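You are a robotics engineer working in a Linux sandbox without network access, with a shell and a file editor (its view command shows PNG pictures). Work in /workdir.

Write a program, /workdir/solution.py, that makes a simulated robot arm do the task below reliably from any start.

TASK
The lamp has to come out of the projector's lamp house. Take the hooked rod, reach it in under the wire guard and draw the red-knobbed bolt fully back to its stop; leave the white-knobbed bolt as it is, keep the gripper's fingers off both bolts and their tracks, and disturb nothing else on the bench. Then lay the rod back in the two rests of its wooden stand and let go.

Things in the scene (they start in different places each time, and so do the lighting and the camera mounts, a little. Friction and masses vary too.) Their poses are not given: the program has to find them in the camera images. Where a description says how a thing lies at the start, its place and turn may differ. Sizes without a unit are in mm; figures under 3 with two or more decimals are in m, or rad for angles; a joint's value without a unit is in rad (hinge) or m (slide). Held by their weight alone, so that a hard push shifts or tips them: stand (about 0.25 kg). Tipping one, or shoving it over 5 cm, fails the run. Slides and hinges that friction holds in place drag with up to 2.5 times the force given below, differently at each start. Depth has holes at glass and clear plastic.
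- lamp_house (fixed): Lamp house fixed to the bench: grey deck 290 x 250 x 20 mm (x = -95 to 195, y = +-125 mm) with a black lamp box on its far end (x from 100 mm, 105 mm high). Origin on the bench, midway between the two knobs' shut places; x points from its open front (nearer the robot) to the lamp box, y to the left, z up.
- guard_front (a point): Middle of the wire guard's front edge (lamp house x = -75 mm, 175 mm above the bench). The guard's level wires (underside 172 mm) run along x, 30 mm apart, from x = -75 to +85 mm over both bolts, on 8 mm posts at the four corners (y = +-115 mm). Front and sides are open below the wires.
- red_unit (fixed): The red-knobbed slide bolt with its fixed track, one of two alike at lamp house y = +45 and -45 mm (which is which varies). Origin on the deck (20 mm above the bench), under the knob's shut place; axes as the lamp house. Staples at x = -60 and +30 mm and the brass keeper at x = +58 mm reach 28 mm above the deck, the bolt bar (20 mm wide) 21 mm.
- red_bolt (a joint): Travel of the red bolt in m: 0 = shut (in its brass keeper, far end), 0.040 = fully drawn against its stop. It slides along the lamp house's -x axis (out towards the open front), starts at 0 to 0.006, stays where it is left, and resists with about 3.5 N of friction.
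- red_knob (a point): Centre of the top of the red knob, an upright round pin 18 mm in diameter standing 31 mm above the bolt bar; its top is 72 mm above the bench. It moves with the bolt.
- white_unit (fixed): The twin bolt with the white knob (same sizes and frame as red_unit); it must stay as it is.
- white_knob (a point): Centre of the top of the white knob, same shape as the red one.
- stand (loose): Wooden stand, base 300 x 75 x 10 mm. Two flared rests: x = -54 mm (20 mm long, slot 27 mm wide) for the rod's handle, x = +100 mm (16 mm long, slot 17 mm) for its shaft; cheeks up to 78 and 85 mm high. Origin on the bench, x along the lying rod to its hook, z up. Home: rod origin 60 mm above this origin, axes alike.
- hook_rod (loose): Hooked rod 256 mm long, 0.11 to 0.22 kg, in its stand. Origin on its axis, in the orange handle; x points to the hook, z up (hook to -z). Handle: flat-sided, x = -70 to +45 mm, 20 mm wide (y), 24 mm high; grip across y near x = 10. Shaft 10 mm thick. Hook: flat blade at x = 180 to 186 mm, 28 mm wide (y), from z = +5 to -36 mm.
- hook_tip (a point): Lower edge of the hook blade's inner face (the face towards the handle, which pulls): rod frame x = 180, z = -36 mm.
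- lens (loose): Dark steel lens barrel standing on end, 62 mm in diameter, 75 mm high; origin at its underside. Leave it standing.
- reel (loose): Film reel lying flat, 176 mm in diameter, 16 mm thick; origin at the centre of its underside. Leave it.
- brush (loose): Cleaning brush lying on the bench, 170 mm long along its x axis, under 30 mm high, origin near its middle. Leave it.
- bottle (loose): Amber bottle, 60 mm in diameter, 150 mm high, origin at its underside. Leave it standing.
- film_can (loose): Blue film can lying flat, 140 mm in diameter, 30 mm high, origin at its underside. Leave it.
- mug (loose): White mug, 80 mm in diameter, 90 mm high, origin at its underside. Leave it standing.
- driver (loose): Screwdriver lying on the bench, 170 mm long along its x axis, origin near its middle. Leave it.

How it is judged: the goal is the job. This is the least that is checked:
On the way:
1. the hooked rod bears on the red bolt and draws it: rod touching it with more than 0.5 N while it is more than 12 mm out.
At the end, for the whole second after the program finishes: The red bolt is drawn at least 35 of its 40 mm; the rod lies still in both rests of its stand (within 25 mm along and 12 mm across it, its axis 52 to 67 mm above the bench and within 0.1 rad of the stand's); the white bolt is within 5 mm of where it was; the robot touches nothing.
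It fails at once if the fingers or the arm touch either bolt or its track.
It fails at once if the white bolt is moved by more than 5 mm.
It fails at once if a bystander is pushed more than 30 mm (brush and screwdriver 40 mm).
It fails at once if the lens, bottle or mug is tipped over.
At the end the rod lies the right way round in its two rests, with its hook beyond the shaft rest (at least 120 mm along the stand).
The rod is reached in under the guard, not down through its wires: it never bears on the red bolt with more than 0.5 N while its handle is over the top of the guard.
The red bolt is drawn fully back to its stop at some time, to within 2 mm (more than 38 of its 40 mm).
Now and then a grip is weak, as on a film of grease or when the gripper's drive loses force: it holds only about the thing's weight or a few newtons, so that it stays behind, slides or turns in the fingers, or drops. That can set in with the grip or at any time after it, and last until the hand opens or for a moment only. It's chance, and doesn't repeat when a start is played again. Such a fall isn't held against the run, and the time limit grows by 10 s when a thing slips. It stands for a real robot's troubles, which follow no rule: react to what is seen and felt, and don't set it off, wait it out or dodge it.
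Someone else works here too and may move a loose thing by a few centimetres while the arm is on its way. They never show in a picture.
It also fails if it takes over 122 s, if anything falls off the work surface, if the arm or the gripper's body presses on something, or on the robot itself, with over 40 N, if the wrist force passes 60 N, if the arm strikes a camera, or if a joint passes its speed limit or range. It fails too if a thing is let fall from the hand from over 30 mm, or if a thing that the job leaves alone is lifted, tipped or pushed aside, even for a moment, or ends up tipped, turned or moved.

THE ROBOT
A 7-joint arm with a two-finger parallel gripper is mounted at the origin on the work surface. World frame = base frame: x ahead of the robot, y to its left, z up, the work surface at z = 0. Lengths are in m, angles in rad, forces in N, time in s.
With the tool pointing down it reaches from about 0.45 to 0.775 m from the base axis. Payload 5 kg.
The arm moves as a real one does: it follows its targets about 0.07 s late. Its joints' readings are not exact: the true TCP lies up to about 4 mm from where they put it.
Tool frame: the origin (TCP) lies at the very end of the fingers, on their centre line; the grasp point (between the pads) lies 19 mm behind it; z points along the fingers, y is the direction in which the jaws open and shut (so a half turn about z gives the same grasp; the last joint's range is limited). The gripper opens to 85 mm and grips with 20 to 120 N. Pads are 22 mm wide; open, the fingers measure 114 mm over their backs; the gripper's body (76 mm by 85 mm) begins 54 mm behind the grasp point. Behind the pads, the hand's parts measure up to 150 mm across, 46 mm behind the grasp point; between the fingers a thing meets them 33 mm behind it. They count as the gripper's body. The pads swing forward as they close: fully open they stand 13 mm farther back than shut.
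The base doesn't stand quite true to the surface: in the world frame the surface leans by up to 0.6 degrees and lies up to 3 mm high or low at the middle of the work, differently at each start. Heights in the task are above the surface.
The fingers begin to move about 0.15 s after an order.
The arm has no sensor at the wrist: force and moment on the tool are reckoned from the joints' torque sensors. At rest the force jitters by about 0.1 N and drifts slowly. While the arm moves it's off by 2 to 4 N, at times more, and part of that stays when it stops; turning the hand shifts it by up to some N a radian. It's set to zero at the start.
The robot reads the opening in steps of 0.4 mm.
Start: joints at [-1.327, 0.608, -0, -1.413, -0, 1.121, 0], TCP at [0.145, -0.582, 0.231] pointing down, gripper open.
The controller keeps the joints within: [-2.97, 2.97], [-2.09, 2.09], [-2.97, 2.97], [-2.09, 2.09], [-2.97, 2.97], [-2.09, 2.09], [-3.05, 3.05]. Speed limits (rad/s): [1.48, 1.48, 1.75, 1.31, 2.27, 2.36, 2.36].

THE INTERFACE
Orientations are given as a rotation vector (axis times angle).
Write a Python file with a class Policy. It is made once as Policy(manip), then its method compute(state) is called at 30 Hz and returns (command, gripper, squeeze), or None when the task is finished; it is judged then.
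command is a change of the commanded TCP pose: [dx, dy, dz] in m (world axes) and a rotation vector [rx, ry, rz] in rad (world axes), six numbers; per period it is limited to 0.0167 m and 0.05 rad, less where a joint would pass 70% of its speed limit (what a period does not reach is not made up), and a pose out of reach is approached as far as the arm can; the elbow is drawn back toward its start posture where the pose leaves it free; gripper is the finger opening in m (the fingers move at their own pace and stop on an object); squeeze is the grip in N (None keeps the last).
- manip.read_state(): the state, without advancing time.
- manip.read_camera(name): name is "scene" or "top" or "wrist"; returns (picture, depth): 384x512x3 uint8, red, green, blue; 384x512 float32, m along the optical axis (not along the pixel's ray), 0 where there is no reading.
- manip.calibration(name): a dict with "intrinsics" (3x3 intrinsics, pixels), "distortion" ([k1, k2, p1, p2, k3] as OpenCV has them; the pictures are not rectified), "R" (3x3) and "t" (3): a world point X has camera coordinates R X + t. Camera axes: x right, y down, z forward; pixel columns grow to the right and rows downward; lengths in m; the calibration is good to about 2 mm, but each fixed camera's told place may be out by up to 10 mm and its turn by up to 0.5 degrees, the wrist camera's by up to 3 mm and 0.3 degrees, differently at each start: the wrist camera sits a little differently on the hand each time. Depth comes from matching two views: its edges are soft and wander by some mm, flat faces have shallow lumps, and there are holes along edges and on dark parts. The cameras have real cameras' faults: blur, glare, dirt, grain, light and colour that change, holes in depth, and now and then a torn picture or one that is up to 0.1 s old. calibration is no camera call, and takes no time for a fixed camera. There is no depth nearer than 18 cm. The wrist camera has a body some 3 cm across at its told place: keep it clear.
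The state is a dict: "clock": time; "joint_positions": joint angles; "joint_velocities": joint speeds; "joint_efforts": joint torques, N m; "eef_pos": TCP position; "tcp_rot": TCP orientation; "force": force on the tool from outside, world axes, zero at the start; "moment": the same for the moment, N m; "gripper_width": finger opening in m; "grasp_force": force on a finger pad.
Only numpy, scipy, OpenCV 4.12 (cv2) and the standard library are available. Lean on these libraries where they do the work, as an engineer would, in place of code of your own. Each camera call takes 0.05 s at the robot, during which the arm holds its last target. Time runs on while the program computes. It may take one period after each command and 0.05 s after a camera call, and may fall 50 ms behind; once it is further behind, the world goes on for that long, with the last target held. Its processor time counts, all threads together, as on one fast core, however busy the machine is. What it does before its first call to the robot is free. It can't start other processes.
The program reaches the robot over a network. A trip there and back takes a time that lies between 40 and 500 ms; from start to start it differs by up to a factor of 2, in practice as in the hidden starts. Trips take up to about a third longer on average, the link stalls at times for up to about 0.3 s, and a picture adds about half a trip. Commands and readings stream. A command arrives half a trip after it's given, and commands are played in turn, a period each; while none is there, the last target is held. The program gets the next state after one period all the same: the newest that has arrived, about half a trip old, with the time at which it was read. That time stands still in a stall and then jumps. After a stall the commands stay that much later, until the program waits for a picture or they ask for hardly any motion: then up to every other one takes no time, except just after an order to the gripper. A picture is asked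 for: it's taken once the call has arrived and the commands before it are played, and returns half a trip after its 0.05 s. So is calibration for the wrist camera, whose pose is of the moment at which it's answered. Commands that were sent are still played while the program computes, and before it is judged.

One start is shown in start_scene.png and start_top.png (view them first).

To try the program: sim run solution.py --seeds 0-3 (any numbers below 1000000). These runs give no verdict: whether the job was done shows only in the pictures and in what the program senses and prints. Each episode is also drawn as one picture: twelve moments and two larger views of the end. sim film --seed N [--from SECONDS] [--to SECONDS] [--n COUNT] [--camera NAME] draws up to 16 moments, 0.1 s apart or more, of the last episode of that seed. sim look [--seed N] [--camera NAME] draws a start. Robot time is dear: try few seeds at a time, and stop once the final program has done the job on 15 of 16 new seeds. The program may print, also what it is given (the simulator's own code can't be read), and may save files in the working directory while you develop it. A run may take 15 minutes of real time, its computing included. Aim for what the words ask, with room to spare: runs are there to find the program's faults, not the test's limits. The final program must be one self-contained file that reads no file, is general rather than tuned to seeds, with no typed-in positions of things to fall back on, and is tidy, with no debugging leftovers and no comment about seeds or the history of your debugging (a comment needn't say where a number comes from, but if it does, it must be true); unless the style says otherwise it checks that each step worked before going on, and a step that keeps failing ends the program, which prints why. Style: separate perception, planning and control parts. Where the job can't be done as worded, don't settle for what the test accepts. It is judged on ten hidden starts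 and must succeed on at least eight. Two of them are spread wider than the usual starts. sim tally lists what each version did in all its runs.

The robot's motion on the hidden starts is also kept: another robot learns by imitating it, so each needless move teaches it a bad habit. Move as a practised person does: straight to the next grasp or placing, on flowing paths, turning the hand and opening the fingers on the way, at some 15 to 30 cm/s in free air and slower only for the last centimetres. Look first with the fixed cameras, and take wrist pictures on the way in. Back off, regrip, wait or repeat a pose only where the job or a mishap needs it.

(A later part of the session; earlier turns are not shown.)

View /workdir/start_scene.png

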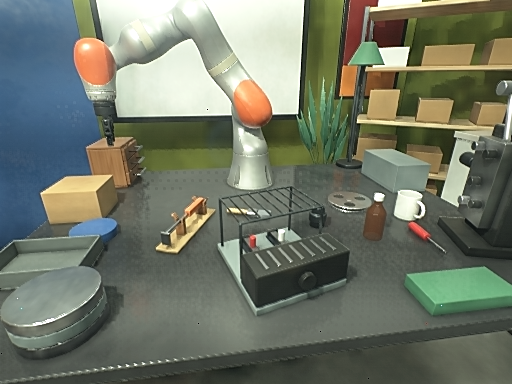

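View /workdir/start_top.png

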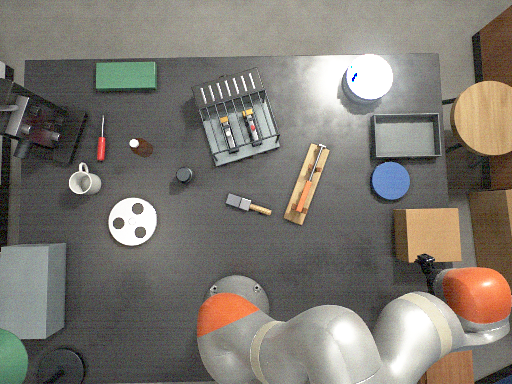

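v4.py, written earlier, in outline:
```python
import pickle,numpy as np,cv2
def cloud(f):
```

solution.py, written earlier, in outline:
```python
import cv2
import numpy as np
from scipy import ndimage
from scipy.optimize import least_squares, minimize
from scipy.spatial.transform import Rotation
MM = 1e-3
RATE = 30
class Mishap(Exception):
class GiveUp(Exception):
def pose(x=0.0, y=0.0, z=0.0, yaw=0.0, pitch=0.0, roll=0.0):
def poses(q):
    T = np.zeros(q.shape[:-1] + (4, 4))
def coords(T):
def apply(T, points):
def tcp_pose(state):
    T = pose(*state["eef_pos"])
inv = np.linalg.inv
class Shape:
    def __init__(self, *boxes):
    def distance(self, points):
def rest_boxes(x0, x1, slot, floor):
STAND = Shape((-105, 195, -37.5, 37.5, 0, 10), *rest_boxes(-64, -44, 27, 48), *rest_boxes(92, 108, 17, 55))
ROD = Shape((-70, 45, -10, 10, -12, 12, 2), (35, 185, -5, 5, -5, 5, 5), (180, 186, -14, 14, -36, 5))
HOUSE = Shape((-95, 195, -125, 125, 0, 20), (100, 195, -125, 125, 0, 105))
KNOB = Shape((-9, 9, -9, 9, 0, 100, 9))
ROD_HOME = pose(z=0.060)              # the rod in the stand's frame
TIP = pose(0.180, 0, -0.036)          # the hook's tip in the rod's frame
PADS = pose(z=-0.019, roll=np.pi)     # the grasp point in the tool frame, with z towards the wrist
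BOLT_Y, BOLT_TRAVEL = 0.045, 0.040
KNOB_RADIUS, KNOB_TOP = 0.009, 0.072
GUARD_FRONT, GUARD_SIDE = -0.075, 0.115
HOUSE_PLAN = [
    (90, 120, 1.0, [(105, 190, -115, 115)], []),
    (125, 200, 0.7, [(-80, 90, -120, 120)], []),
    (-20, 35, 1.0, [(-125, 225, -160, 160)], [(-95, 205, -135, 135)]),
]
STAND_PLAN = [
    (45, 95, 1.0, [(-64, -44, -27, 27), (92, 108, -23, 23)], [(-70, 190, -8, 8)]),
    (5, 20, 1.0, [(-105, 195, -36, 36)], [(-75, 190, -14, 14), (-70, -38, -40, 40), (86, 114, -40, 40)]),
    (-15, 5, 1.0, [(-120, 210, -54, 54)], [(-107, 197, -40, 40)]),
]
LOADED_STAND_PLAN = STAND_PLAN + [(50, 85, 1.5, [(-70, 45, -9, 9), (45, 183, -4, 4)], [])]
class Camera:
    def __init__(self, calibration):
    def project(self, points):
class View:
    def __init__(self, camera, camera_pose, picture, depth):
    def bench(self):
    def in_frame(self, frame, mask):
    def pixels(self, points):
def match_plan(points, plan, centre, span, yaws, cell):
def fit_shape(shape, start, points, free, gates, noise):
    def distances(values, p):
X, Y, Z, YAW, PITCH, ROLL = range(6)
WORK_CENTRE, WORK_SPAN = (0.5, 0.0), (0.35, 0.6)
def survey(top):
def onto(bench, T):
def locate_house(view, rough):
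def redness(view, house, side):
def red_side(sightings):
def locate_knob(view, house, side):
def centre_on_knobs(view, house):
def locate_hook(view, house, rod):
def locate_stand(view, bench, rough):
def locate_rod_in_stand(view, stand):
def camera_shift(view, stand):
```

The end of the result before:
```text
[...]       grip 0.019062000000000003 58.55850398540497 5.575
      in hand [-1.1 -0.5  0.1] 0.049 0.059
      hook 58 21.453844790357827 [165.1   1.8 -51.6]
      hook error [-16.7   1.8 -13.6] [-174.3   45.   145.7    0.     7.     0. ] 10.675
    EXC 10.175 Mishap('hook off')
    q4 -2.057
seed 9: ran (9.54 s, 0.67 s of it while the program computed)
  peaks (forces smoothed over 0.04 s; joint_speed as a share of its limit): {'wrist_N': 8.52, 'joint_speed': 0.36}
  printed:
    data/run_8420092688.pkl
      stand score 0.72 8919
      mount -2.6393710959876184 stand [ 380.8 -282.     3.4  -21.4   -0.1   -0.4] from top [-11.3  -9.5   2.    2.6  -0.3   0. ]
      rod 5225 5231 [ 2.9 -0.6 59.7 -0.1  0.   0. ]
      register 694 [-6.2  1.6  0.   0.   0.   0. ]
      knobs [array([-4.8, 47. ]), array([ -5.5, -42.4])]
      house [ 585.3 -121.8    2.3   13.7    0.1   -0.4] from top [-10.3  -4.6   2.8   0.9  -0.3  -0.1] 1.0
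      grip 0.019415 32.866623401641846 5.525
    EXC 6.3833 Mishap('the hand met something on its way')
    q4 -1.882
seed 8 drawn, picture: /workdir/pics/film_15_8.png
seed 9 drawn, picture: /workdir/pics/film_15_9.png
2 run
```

```bash
cd /workdir; cat > tl.py <<'E'
import pickle,sys
from solution import *
from v4 import plot,col
def load(n):
    import glob
    f=open(glob.glob('data/run_*%s*.pkl'%n)[0],'rb');cal={};pics=[];log=[]
    while True:
        try:x=pickle.load(f)
        except Exception:break
        if x[0]=='cal':cal[x[1]]=Camera(x[2])
        elif x[0]=='pic':
            c=cal[x[1]];v=View(c,x[4]@x[5] if x[1]=='wrist' else c.pose,*x[2]);v.name,v.state,v.target,v.mount=x[1],x[3],x[4],x[5];pics.append(v)
        else:log.append(x[1:])
    return log,pics
def trace(log,a,b,k=1):
    for st,T,o in log[::k]:
        if a<=st['clock']<=b: print('%.2f'%st['clock'],coords(tcp_pose(st)@PADS)*F,(T[:3,3]-st['eef_pos'])*1e3,np.array(st['force']),np.array(st['moment'])*10,round(st['gripper_width']*1e3,1),round(st['grasp_force'],1),o)
def hm(v):
    h=cv2.applyColorMap(np.clip((v.points[...,2]+.01)/.15*255,0,255).astype(np.uint8),cv2.COLORMAP_TURBO);h[~v.valid]=0
    return np.hstack([v.picture[...,::-1],h])
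def sheet(P):
    I=[hm(v) for v in P];I+=[I[0]*0]*(len(I)%2)
    cv2.imwrite('pics/w.png',np.vstack([np.hstack(I[i:i+2]) for i in range(0,len(I),2)]))
E
cat > t3.py <<'E'
from tl import *
log,pics=load('92688');trace(log,4.5,7,2)
log,pics=load('99139');print([p.name for p in pics])
stand=locate_stand(pics[1],pics[1].bench(),survey(pics[0])[1]);v=pics[2];seen=onto(v.bench(),stand)
out=[]
for m in(v.valid,v.solid):
  p=v.in_frame(seen,m)*1e3;p=p[(p[:,2]>5)&(p[:,2]<95)&(abs(p[:,1])<60)&(abs(p[:,0]-50)<170)]
  out+=[plot(p[:,0],p[:,1],col(p[:,2]),(-120,230),(-60,60)),plot(p[:,0],p[:,2],col(p[:,2]),(-120,230),(0,100))]
cv2.imwrite('pics/w.png',np.vstack(out))
E
python3 t3.py
```

View /workdir/pics/w.png

```text
4.54 [ 392.8 -286.3  115.1  -21.7   -0.1   -0.4] [ -2.    0.2 -48.3] [-1.3  2.2 -0.2] [ 0.   0.8 -0.8] 65.0 0.0 0.065
4.59 [ 391.3 -286.2  106.5  -21.6   -0.1   -0.4] [ -0.5   0.1 -42.4] [-2.3  2.6  0.5] [0.3 0.5 0.1] 65.0 0.0 0.065
4.66 [ 390.8 -286.2   96.2  -21.5   -0.1   -0.4] [ -0.    0.1 -32.9] [-1.8  1.8 -0.6] [-1.  -0.7  0.7] 65.0 0.0 0.065
4.73 [ 390.7 -286.1   85.3  -21.5   -0.1   -0.4] [  0.1  -0.  -22.2] [-0.4  1.2 -0.8] [-0.7 -0.2 -0.2] 65.0 0.0 0.065
4.81 [ 390.7 -286.1   75.9  -21.5   -0.1   -0.4] [  0.   -0.  -12.8] [-1.   3.7 -1.5] [-1.7 -0.8 -0.7] 65.0 0.0 0.0
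4.86 [ 390.7 -286.1   70.9  -21.5   -0.1   -0.3] [ 0.1 -0.1 -7.8] [-0.7  3.  -2.2] [-1.7 -0.6 -0.8] 65.0 0.0 0.0
5.53 [ 390.7 -286.1   63.1  -21.5   -0.1   -0.4] [0.  0.  0.1] [-2.4  4.9 17. ] [-0.7  1.6 -2. ] 19.4 32.9 0.0
5.59 [ 390.8 -286.1   63.2  -21.5   -0.1   -0.4] [-0.1  0.   0.9] [-1.9  3.2  6. ] [ 0.5  0.6 -0.1] 19.1 58.3 0.0
5.67 [ 390.8 -286.2   63.2  -21.5   -0.1   -0.4] [-0.1  0.1  4.3] [-1.8  3.5  6.1] [ 0.4  0.4 -0.2] 19.1 58.3 0.0
5.73 [ 390.9 -286.2   63.2  -21.5   -0.1   -0.4] [-0.1  0.  11.6] [-2.1  3.3  6.4] [ 0.4  0.6 -0.3] 19.1 58.3 0.0
5.80 [ 390.8 -286.2   63.2  -21.5   -0.1   -0.4] [-0.1  0.  23.2] [-1.7  3.7  6.2] [ 0.8  0.3 -0.7] 19.1 58.3 0.0
5.87 [ 390.8 -286.2   63.3  -21.5   -0.1   -0.4] [-0.1  0.1 37.9] [-2.3  2.9  6.1] [-0.6  1.  -0.4] 19.1 58.3 0.0
5.90 [ 390.8 -286.2   63.2  -21.5   -0.1   -0.4] [-0.   0.1 54.6] [-2.2  3.1  4.9] [-1.   0.9 -0.5] 19.1 58.3 0.0
5.97 [ 390.8 -286.1   63.5  -21.5   -0.1   -0.4] [ 0.   0.  71.6] [-2.   3.3 -2.2] [-1.  -0.4  0.2] 19.1 58.5 0.0
6.08 [ 390.6 -286.    67.5  -21.5   -0.1   -0.3] [ 0.2 -0.1 58.9] [-1.5  2.3 -4.1] [-1.7 -0.6  0.3] 19.1 58.5 0.0
6.10 [ 390.6 -286.    69.6  -21.5   -0.1   -0.3] [ 0.1 -0.2 39.4] [-1.1  3.3 -3.9] [-1.2 -0.1 -0.5] 19.1 58.5 0.0
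6.17 [ 390.5 -286.    79.6  -21.5   -0.1   -0.3] [ 0.2 -0.1 12.2] [-1.2  2.2 -5.8] [-2.8 -1.2  0.1] 19.1 58.5 0.0
6.24 [ 390.6 -286.    92.5  -21.5   -0.1   -0.3] [  0.1  -0.1 -18.1] [-0.4  1.2 -5.9] [-3.  -1.  -0.3] 19.1 58.5 0.0
6.34 [ 390.7 -286.1  116.5  -21.5   -0.1   -0.3] [ -0.  -0. -51.] [-1.9  1.9 -5. ] [-3.2 -1.6  0.7] 19.1 58.5 0.0
6.38 [ 390.7 -286.1  127.   -21.5   -0.1   -0.4] [ -0.1   0.1 -61.5] [-2.1  3.2  4.1] [-2.2  0.2 -0.6] 19.1 58.6 0.0
6.45 [ 391.5 -286.7  130.6  -21.5   -0.3   -0.4] [ -0.9   0.7 -65.1] [-0.1  2.6  5.9] [-2.8 -0.9 -1.2] 19.1 58.6 0.0
6.51 [ 391.4 -286.6  119.3  -21.5   -0.3   -0.4] [ -0.8   0.6 -53.9] [0.5 3.7 0.5] [-1.1  0.4 -1.6] 19.1 58.6 0.0
6.54 [ 391.1 -286.5  110.8  -21.5   -0.2   -0.4] [ -0.5   0.4 -45.3] [-0.9  3.4 -0.6] [-0.4  0.2 -0.4] 19.1 58.5 0.0
6.61 [ 390.8 -286.2   93.2  -21.5   -0.1   -0.4] [ -0.2   0.2 -27.7] [-0.8  3.5 -2.3] [-1.5 -0.1 -0.8] 19.1 58.5 0.0
['top', 'wrist', 'scene', 'wrist', 'scene', 'wrist', 'scene', 'top']
  stand score 0.68 8872
```

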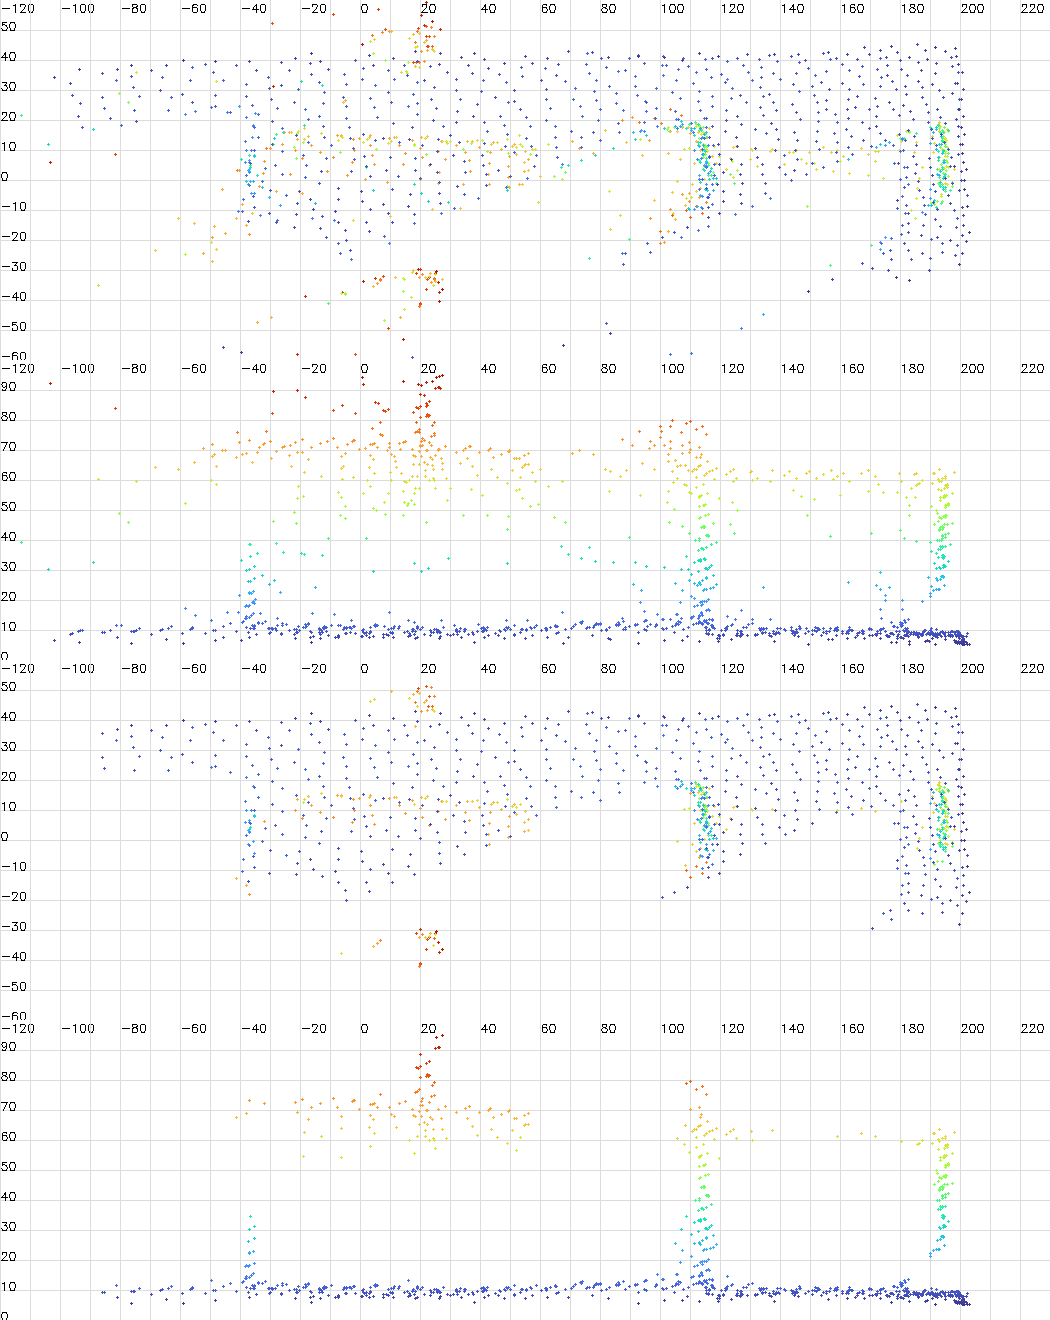

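```bash
cd /workdir; cat > t3.py <<'E'
from tl import *
log,pics=load('99139')
v=pics[4];h=centre_on_knobs(v,locate_house(v,survey(pics[0])[0]))
out=[]
for v in(pics[4],pics[6]):
  p=v.in_frame(h,v.valid)*1e3;p=p[(p[:,2]>35)&(p[:,2]<180)&(abs(p[:,1]-45)<30)&(abs(p[:,0])<70)]
  out+=[np.hstack([plot(p[:,0],p[:,2],col(p[:,2])*0,(-70,70),(30,150),5),plot(p[:,1],p[:,2],col(p[:,0]*1.5+50),(10,80),(30,150),5)])]
cv2.imwrite('pics/d.png',np.vstack(out));sheet(pics[3:])
E
python3 t3.py
```

View /workdir/pics/d.png

View /workdir/pics/w.png

```text
  knobs [False, array([ -4.5, -43.4])]
```

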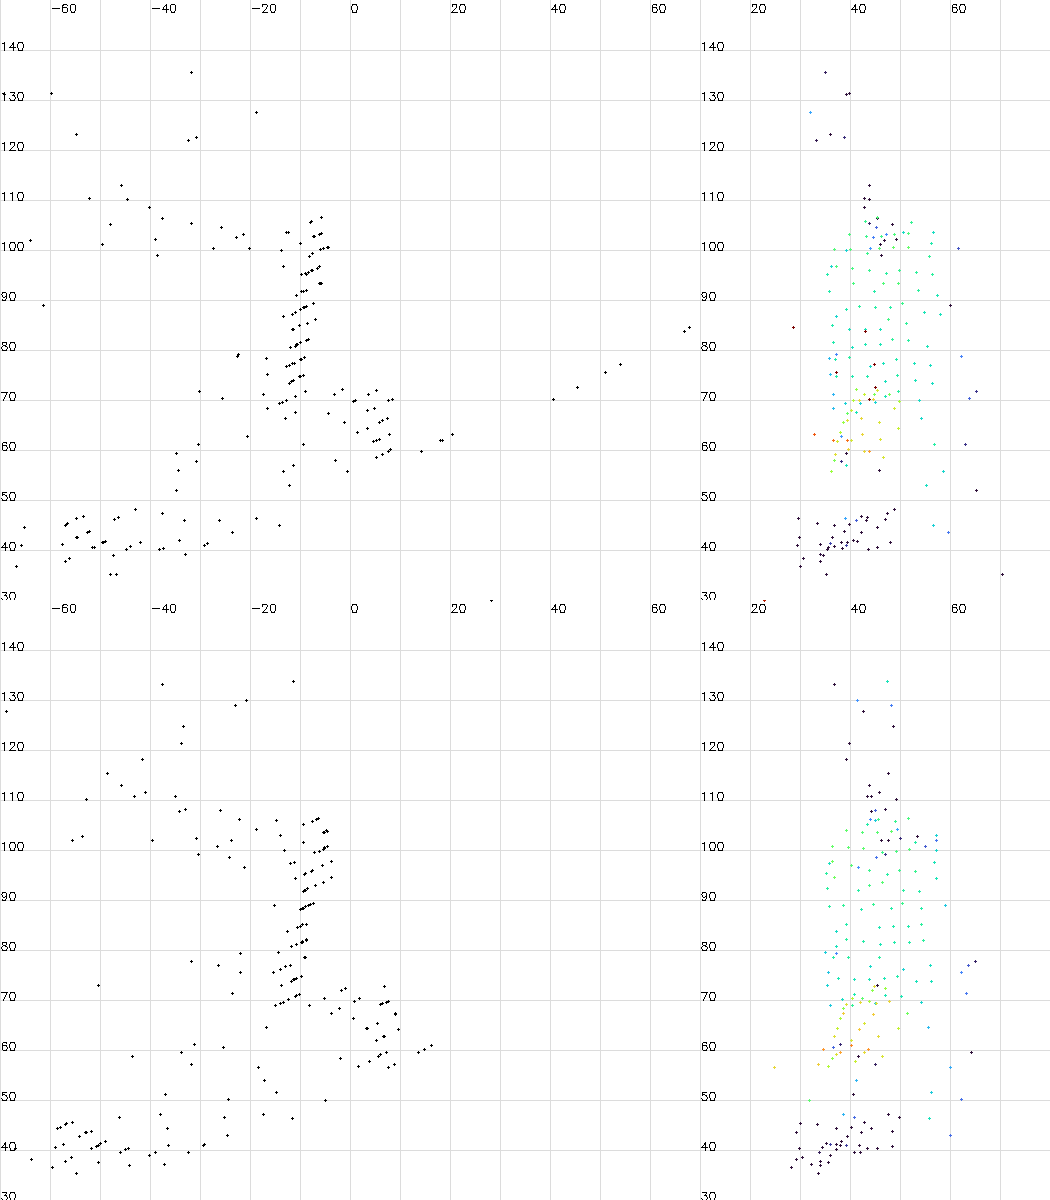

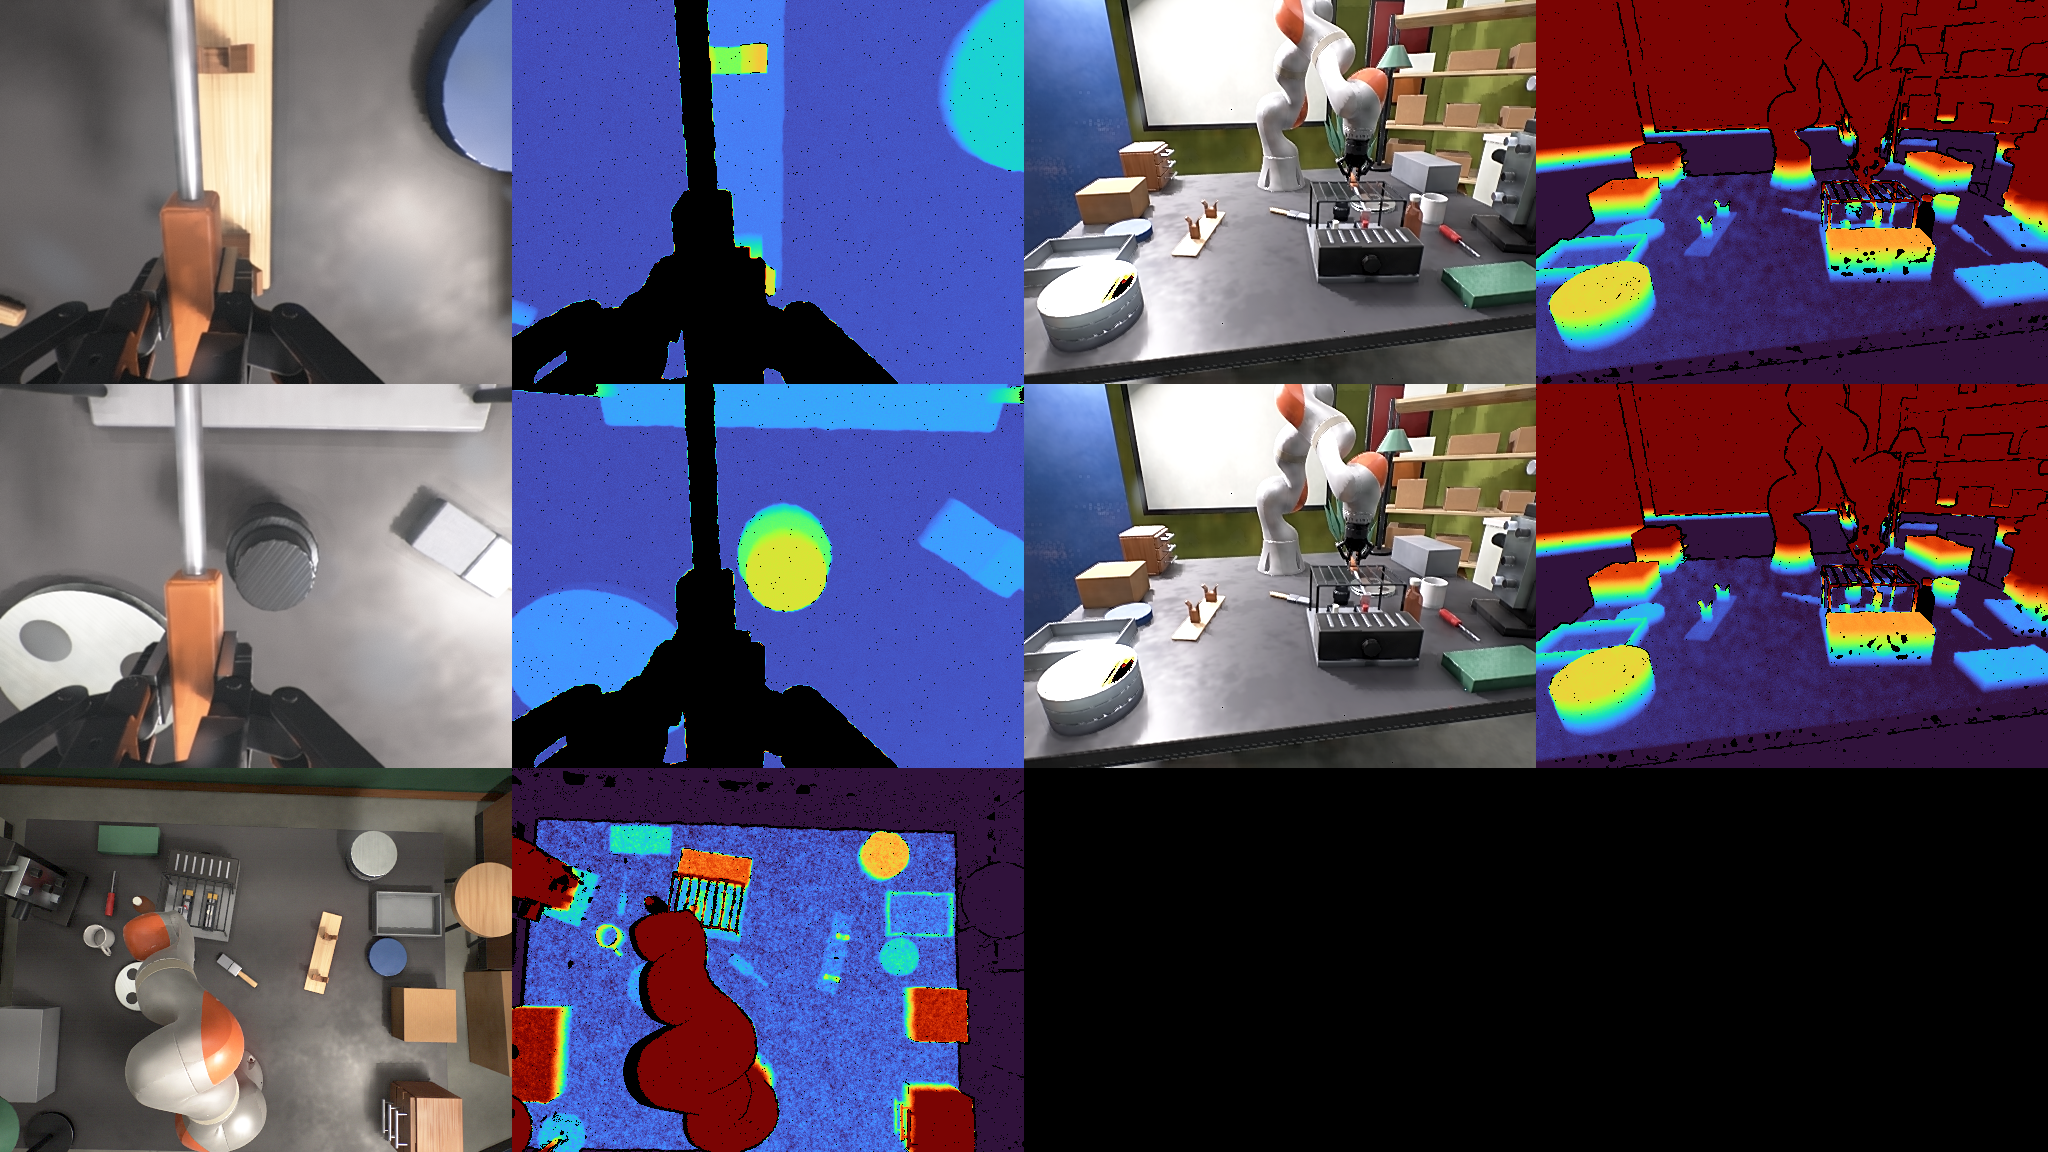

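```bash
cd /workdir; cat > t3.py <<'E'
from tl import *
log,pics=load('99139');trace(log,5.5,12,2)
for v in(pics[3],pics[5]): locate_rod_in_hand(v,v.mount,PADS@pose(-GRIP_X))
E
python3 t3.py
```

```text
5.50 [ 436.7 -327.5   63.2  -14.2    0.    -0.3] [ 0. -0. -0.] [7.1 0.9 1.3] [ 1.   0.7 -5.2] 26.8 0.0 0.0
5.58 [ 436.8 -327.6   63.4  -14.2    0.    -0.3] [-0.1  0.1 -0.1] [6.5 1.  7.4] [ 0.6  1.7 -5.3] 19.1 58.6 0.0
5.62 [ 436.7 -327.6   63.3  -14.2    0.    -0.3] [-0.   0.   0.9] [6.7 1.5 6. ] [ 1.1  1.6 -5.1] 19.1 58.4 0.0
5.68 [ 436.8 -327.6   63.4  -14.2    0.    -0.3] [-0.1  0.1  4.3] [6.6 1.4 6.2] [ 1.2  1.7 -5.1] 19.1 58.4 0.0
5.75 [ 436.8 -327.6   63.4  -14.2    0.    -0.3] [-0.1  0.1 11.6] [6.6 1.3 6.1] [ 1.4  1.5 -5.2] 19.1 58.4 0.0
5.83 [ 436.7 -327.7   63.3  -14.2    0.    -0.3] [ 0.   0.1 23.1] [6.4 1.  5.9] [ 0.3  2.3 -5.6] 19.1 58.3 0.0
5.91 [ 436.7 -327.7   63.4  -14.2    0.    -0.3] [-0.   0.1 37.9] [6.4 0.8 4.8] [-0.   1.7 -5.4] 19.1 58.3 0.0
5.94 [ 436.7 -327.6   63.4  -14.2    0.    -0.3] [ 0.   0.1 54.5] [7.2 0.9 0.4] [ 0.6  0.1 -5.4] 19.1 58.5 0.0
5.98 [ 436.6 -327.5   63.8  -14.2    0.    -0.3] [ 0.1  0.  71.4] [ 7.1  0.9 -1.2] [ 0.8  0.7 -5.1] 19.1 58.5 0.0
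6.08 [ 436.5 -327.4   68.2  -14.2    0.1   -0.3] [ 0.2 -0.1 83.1] [ 6.8  0.1 -4. ] [-0.3 -0.  -4.6] 19.1 58.6 0.0
6.17 [ 436.5 -327.3   79.6  -14.2    0.1   -0.3] [ 0.3 -0.2 84. ] [ 7.4  0.3 -4.3] [-0.5 -0.5 -5. ] 19.1 58.6 0.0
6.24 [ 436.5 -327.4   92.6  -14.2    0.1   -0.3] [ 0.3 -0.1 78. ] [ 7.3  0.4 -3.8] [-0.7 -0.6 -5.2] 19.1 58.6 0.0
6.30 [ 436.5 -327.4  106.1  -14.2    0.1   -0.3] [ 0.2 -0.1 66.8] [ 7.   1.9 -1.4] [ 0.3  0.3 -5.7] 19.1 58.6 0.0
6.38 [ 436.6 -327.6  125.2  -14.2    0.1   -0.3] [ 0.1  0.  48. ] [ 7.   1.6 -3.3] [-1.1 -0.9 -5.4] 19.1 58.6 0.0
6.44 [ 436.7 -327.6  142.1  -14.2    0.    -0.3] [ 0.   0.  31.2] [ 8.1  0.6 -1.7] [-0.8 -0.7 -5.8] 19.1 58.6 0.0
6.51 [ 436.8 -327.7  156.7  -14.2    0.    -0.3] [-0.1  0.2 16.5] [ 7.7 -0.3 -0.2] [-0.6 -0.5 -4.9] 19.1 58.6 0.0
6.99 [ 436.7 -327.5  173.2  -14.2    0.    -0.3] [-0.5  1.6  0.1] [ 7.   0.2 -2.8] [-0.9 -0.7 -4.5] 19.1 58.6 0.0
7.09 [ 436.6 -327.5  173.2  -14.2    0.    -0.3] [-2.4  6.9  0.6] [ 6.6  0.2 -2.8] [-1.1 -0.8 -4.6] 19.1 58.6 0.0
7.14 [ 436.7 -327.5  173.2  -14.2    0.    -0.3] [-6.2 17.2  1.4] [ 6.7  0.2 -2.9] [-1.1 -0.9 -4.5] 19.1 58.6 0.0
7.21 [ 436.7 -327.5  173.2  -14.2    0.    -0.3] [-11.4  31.4   2.5] [ 6.8  0.2 -2.9] [-0.9 -0.7 -4.7] 19.1 58.6 0.0
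7.30 [ 436.6 -327.6  173.2  -14.2    0.    -0.3] [-16.9  47.    3.7] [ 6.9  0.1 -3.1] [-1.2 -0.8 -4.5] 19.1 58.6 0.0
7.33 [ 436.6 -327.5  173.2  -14.2    0.    -0.3] [-22.5  62.5   4.8] [ 7.  -0.2 -2.8] [-1.2 -0.8 -4.7] 19.1 58.6 0.0
7.42 [ 435.6 -325.   173.3  -14.2    0.2   -0.3] [-27.1  75.7   5.9] [ 7.1 -2.5 -1.3] [-1.3 -0.3 -4.4] 19.1 58.6 0.0
7.47 [ 434.4 -321.7  173.6  -14.1    0.4   -0.3] [-31.4  88.    6.8] [ 7.7 -1.4 -1.3] [-1.4 -0.2 -5.2] 19.1 58.6 0.0
7.52 [ 432.2 -315.2  174.1  -14.1    0.7   -0.3] [-34.5  97.1   7.5] [ 7.7 -2.2 -0.8] [-1.   0.  -4.7] 19.1 58.5 0.0
7.63 [ 424.1 -291.6  175.9  -13.8    2.    -0.3] [-31.5  89.    6.8] [ 7.1  1.1 -1.2] [ 0.   0.1 -5.5] 19.1 58.5 0.0
7.68 [ 420.1 -280.   176.8  -13.6    2.6   -0.3] [-32.8  92.9   7.1] [ 6.4 -0.1 -1.8] [-0.5 -0.4 -4.3] 19.1 58.5 0.0
7.76 [ 414.2 -262.4  178.2  -13.4    3.5   -0.3] [-31.9  90.9   6.9] [ 7.   0.8 -2.1] [-0.9 -1.  -4.9] 19.1 58.5 0.0
7.81 [ 410.2 -250.7  179.1  -13.3    4.1   -0.3] [-33.1  94.7   7.1] [ 7.8 -0.5 -0.9] [ 0.1 -0.2 -4.5] 19.1 58.5 0.0
7.85 [ 406.9 -241.   179.8  -13.1    4.6   -0.3] [-34.9 100.6   7.5] [ 6.8  0.5 -1.4] [-0.3 -0.5 -4.6] 19.1 58.5 0.0
7.94 [ 399.7 -219.6  181.4  -12.9    5.8   -0.3] [-32.6  94.7   7. ] [ 7.8 -0.8 -2.2] [-0.6 -1.1 -4.6] 19.1 58.5 0.0
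8.03 [ 393.2 -200.1  182.8  -12.7    6.8   -0.3] [-31.   90.8   6.7] [ 7.3 -0.7 -2. ] [-0.8 -1.3 -4.2] 19.1 58.5 0.0
8.09 [ 388.1 -184.6  184.   -12.5    7.7   -0.3] [-30.8  90.7   6.6] [ 6.  -0.5 -0.7] [ 0.3 -0.5 -3.4] 19.1 58.5 0.0
8.16 [ 383.  -169.   185.1  -12.3    8.5   -0.3] [-30.6  90.7   6.6] [ 8.1 -0.8 -2.8] [-1.2 -1.7 -4.8] 19.1 58.5 0.0
8.22 [ 377.9 -153.5  186.2  -12.1    9.3   -0.3] [-30.4  90.7   6.5] [ 7.7 -0.1 -3.7] [-2.  -2.7 -5.2] 19.1 58.5 0.0
8.28 [ 373.5 -139.9  187.2  -11.9   10.    -0.3] [-30.9  92.6   6.6] [ 7.6  0.7 -3. ] [-1.5 -2.1 -5.2] 19.1 58.5 0.0
8.33 [ 369.7 -128.2  188.   -11.8   10.7   -0.3] [-32.   96.5   6.8] [ 8.7 -0.4 -1.6] [-0.8 -1.8 -5.1] 19.1 58.5 0.0
8.43 [ 362.9 -106.8  189.5  -11.5   11.8   -0.3] [-29.8  90.7   6.3] [ 7.1  0.6 -2.6] [-1.3 -2.2 -4.7] 19.1 58.5 0.0
8.49 [357.9 -91.3 190.5 -11.3  12.6  -0.3] [-29.5  90.7   6.2] [ 7.4  1.2 -2.3] [-1.3 -2.1 -5.3] 19.1 58.5 0.0
8.56 [353.1 -75.7 191.5 -11.1  13.5  -0.3] [-29.2  90.7   6. ] [ 6.5 -0.7 -2.3] [-0.9 -2.4 -3.9] 19.1 58.5 0.0
8.62 [348.2 -60.2 192.5 -11.   14.3  -0.3] [-27.7  90.8   5.3] [ 8.5 -0.6 -1.4] [-0.7 -1.9 -4.8] 19.1 58.5 0.0
8.69 [343.4 -44.6 193.5 -10.8  15.1  -0.3] [-24.1  91.2   3.4] [ 8.5  0.3 -2.5] [-1.5 -2.5 -5.5] 19.1 58.5 0.0
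8.76 [338.6 -29.1 194.5 -10.6  15.9  -0.3] [-18.4  91.9   0.2] [ 7.9  1.8 -2.3] [-1.5 -2.5 -5.8] 19.1 58.5 0.0
8.82 [333.9 -13.5 195.5 -10.4  16.8  -0.3] [-11.4  92.8  -4. ] [ 8.2  1.4 -2.2] [-1.6 -2.5 -6. ] 19.1 58.5 0.0
8.89 [329.2   2.  196.4 -10.2  17.6  -0.3] [-4.2 93.7 -8.7] [ 8.6  2.2 -3.6] [-2.5 -3.4 -6.5] 19.1 58.6 0.0
8.96 [325.   17.6 197.2 -10.   18.3  -0.3] [  2.4  94.6 -13.5] [ 9.6 -0.2 -1.3] [-0.9 -1.6 -5.9] 19.1 58.6 0.0
9.01 [322.5  29.4 197.3  -9.9  18.7  -0.3] [  7.2  99.2 -18.1] [ 8.3 -1.1 -3.1] [-1.9 -3.  -4.7] 19.1 58.6 0.0
9.07 [320.9  45.3 196.5  -9.7  18.8  -0.3] [ 11.7  99.4 -22.1] [ 7.5 -1.7 -1.5] [-1.  -2.2 -4. ] 19.1 58.6 0.0
9.16 [321.6  65.7 193.9  -9.4  18.2  -0.3] [ 15.6  94.4 -24.1] [ 7.9  0.3 -2.3] [-1.9 -3.3 -5.2] 19.8 10.3 0.0
9.22 [323.2  82.2 190.8  -9.1  17.4  -0.3] [ 20.6  92.1 -25.4] [ 7.8 -0.2 -2.4] [-1.2 -2.1 -4.6] 19.1 64.8 0.0
9.25 [323.9  88.4 189.5  -9.   17.   -0.3] [ 28.4  97.9 -28. ] [ 6.4  1.5 -3.4] [-2.3 -3.8 -4.8] 19.1 64.8 0.0
9.30 [325.3 100.8 186.7  -8.9  16.2  -0.3] [ 36.2  93.7 -28.4] [ 7.9  1.7 -2.1] [-1.5 -2.8 -5.4] 19.1 64.9 0.0
9.42 [328.5 129.7 179.3  -8.5  14.   -0.3] [ 42.   68.9 -23.1] [ 6.6  1.6 -2.8] [-1.3 -2.3 -5.2] 19.1 64.9 0.0
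9.47 [330.3 141.9 175.9  -8.3  12.9  -0.3] [ 49.7  57.8 -21.3] [ 6.   0.8 -3.2] [-1.2 -2.4 -4.2] 19.1 64.9 0.0
9.55 [335.5 161.1 170.2  -8.   11.1  -0.3] [ 53.9  38.7 -17. ] [ 5.8  2.9 -4.5] [-2.2 -2.7 -5.7] 19.1 64.9 0.0
9.63 [343.8 178.4 164.8  -7.7   9.4  -0.3] [ 54.8  21.5 -13. ] [ 5.7  1.7 -1.7] [ 0.3 -1.  -4.3] 19.1 64.9 0.0
9.69 [351.2 188.2 161.6  -7.5   8.4  -0.3] [ 57.   11.7 -11.2] [ 6.8  1.9 -1.6] [ 1.1 -0.6 -4.6] 19.1 64.8 0.0
9.76 [360.3 195.7 158.5  -7.3   7.6  -0.3] [57.5  4.1 -9.6] [ 7.2  2.9 -2.1] [ 1.  -0.9 -5.1] 19.1 64.8 0.0
9.80 [366.2 198.3 157.1  -7.3   7.3  -0.3] [60.5  1.6 -9.5] [ 6.8  1.4 -0.1] [ 1.6  0.  -4.2] 19.1 64.8 0.0
9.90 [381.  200.  154.4  -7.3   7.1  -0.3] [52.1 -0.2 -7.8] [ 7.7  1.3 -1.8] [-0.3 -1.2 -5.3] 19.1 64.8 0.0
9.94 [387.2 200.  153.5  -7.3   7.1  -0.3] [49.2 -0.2 -7.4] [ 7.7  1.7 -2. ] [-0.5 -1.3 -5.3] 19.1 64.9 0.0
10.01 [397.1 200.  152.   -7.3   7.1  -0.3] [40.2 -0.2 -6.1] [ 6.1  1.6 -2.8] [-1.  -1.8 -4.5] 19.1 64.9 0.0
10.07 [405.8 199.9 150.7  -7.3   7.1  -0.3] [31.6 -0.1 -4.7] [ 5.3  1.5 -0.9] [-0.1 -0.7 -4.1] 19.1 64.8 0.0
10.14 [416.8 199.9 149.   -7.3   7.1  -0.3] [20.6 -0.1 -3.1] [ 6.5  0.4 -1.8] [-0.7 -1.8 -3.6] 19.1 64.9 0.0
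10.72 [437.3 199.8 145.9  -7.3   7.1  -0.3] [ 0.1 -0.   0. ] [ 7.  -0.1 -1.7] [-0.4 -1.3 -4.3] 19.1 64.8 0.0
10.78 [437.4 199.8 145.9  -7.3   7.1  -0.3] [0. 0. 0.] [ 7.5  0.2 -1.7] [-0.5 -1.1 -4.2] 19.1 64.8 0.0
10.85 [437.3 199.8 145.9  -7.3   7.1  -0.3] [ 0.1 -0.   0. ] [ 7.2  0.1 -1.6] [-0.3 -1.1 -4.3] 19.1 64.9 0.0
10.92 [437.3 199.8 145.9  -7.3   7.1  -0.3] [0.1 0.  0. ] [ 7.3  0.2 -1.6] [-0.3 -1.1 -4.2] 19.1 64.8 0.0
10.97 [437.4 199.7 145.9  -7.3   7.1  -0.3] [0.  0.1 0. ] [ 7.2 -0.1 -1.6] [-0.4 -1.1 -4.4] 19.1 64.8 0.0
  in hand [-1.1 -0.5  0.1] 0.049 0.059
  in hand [-0.3 -5.2  5.4] 0.131 0.408
```

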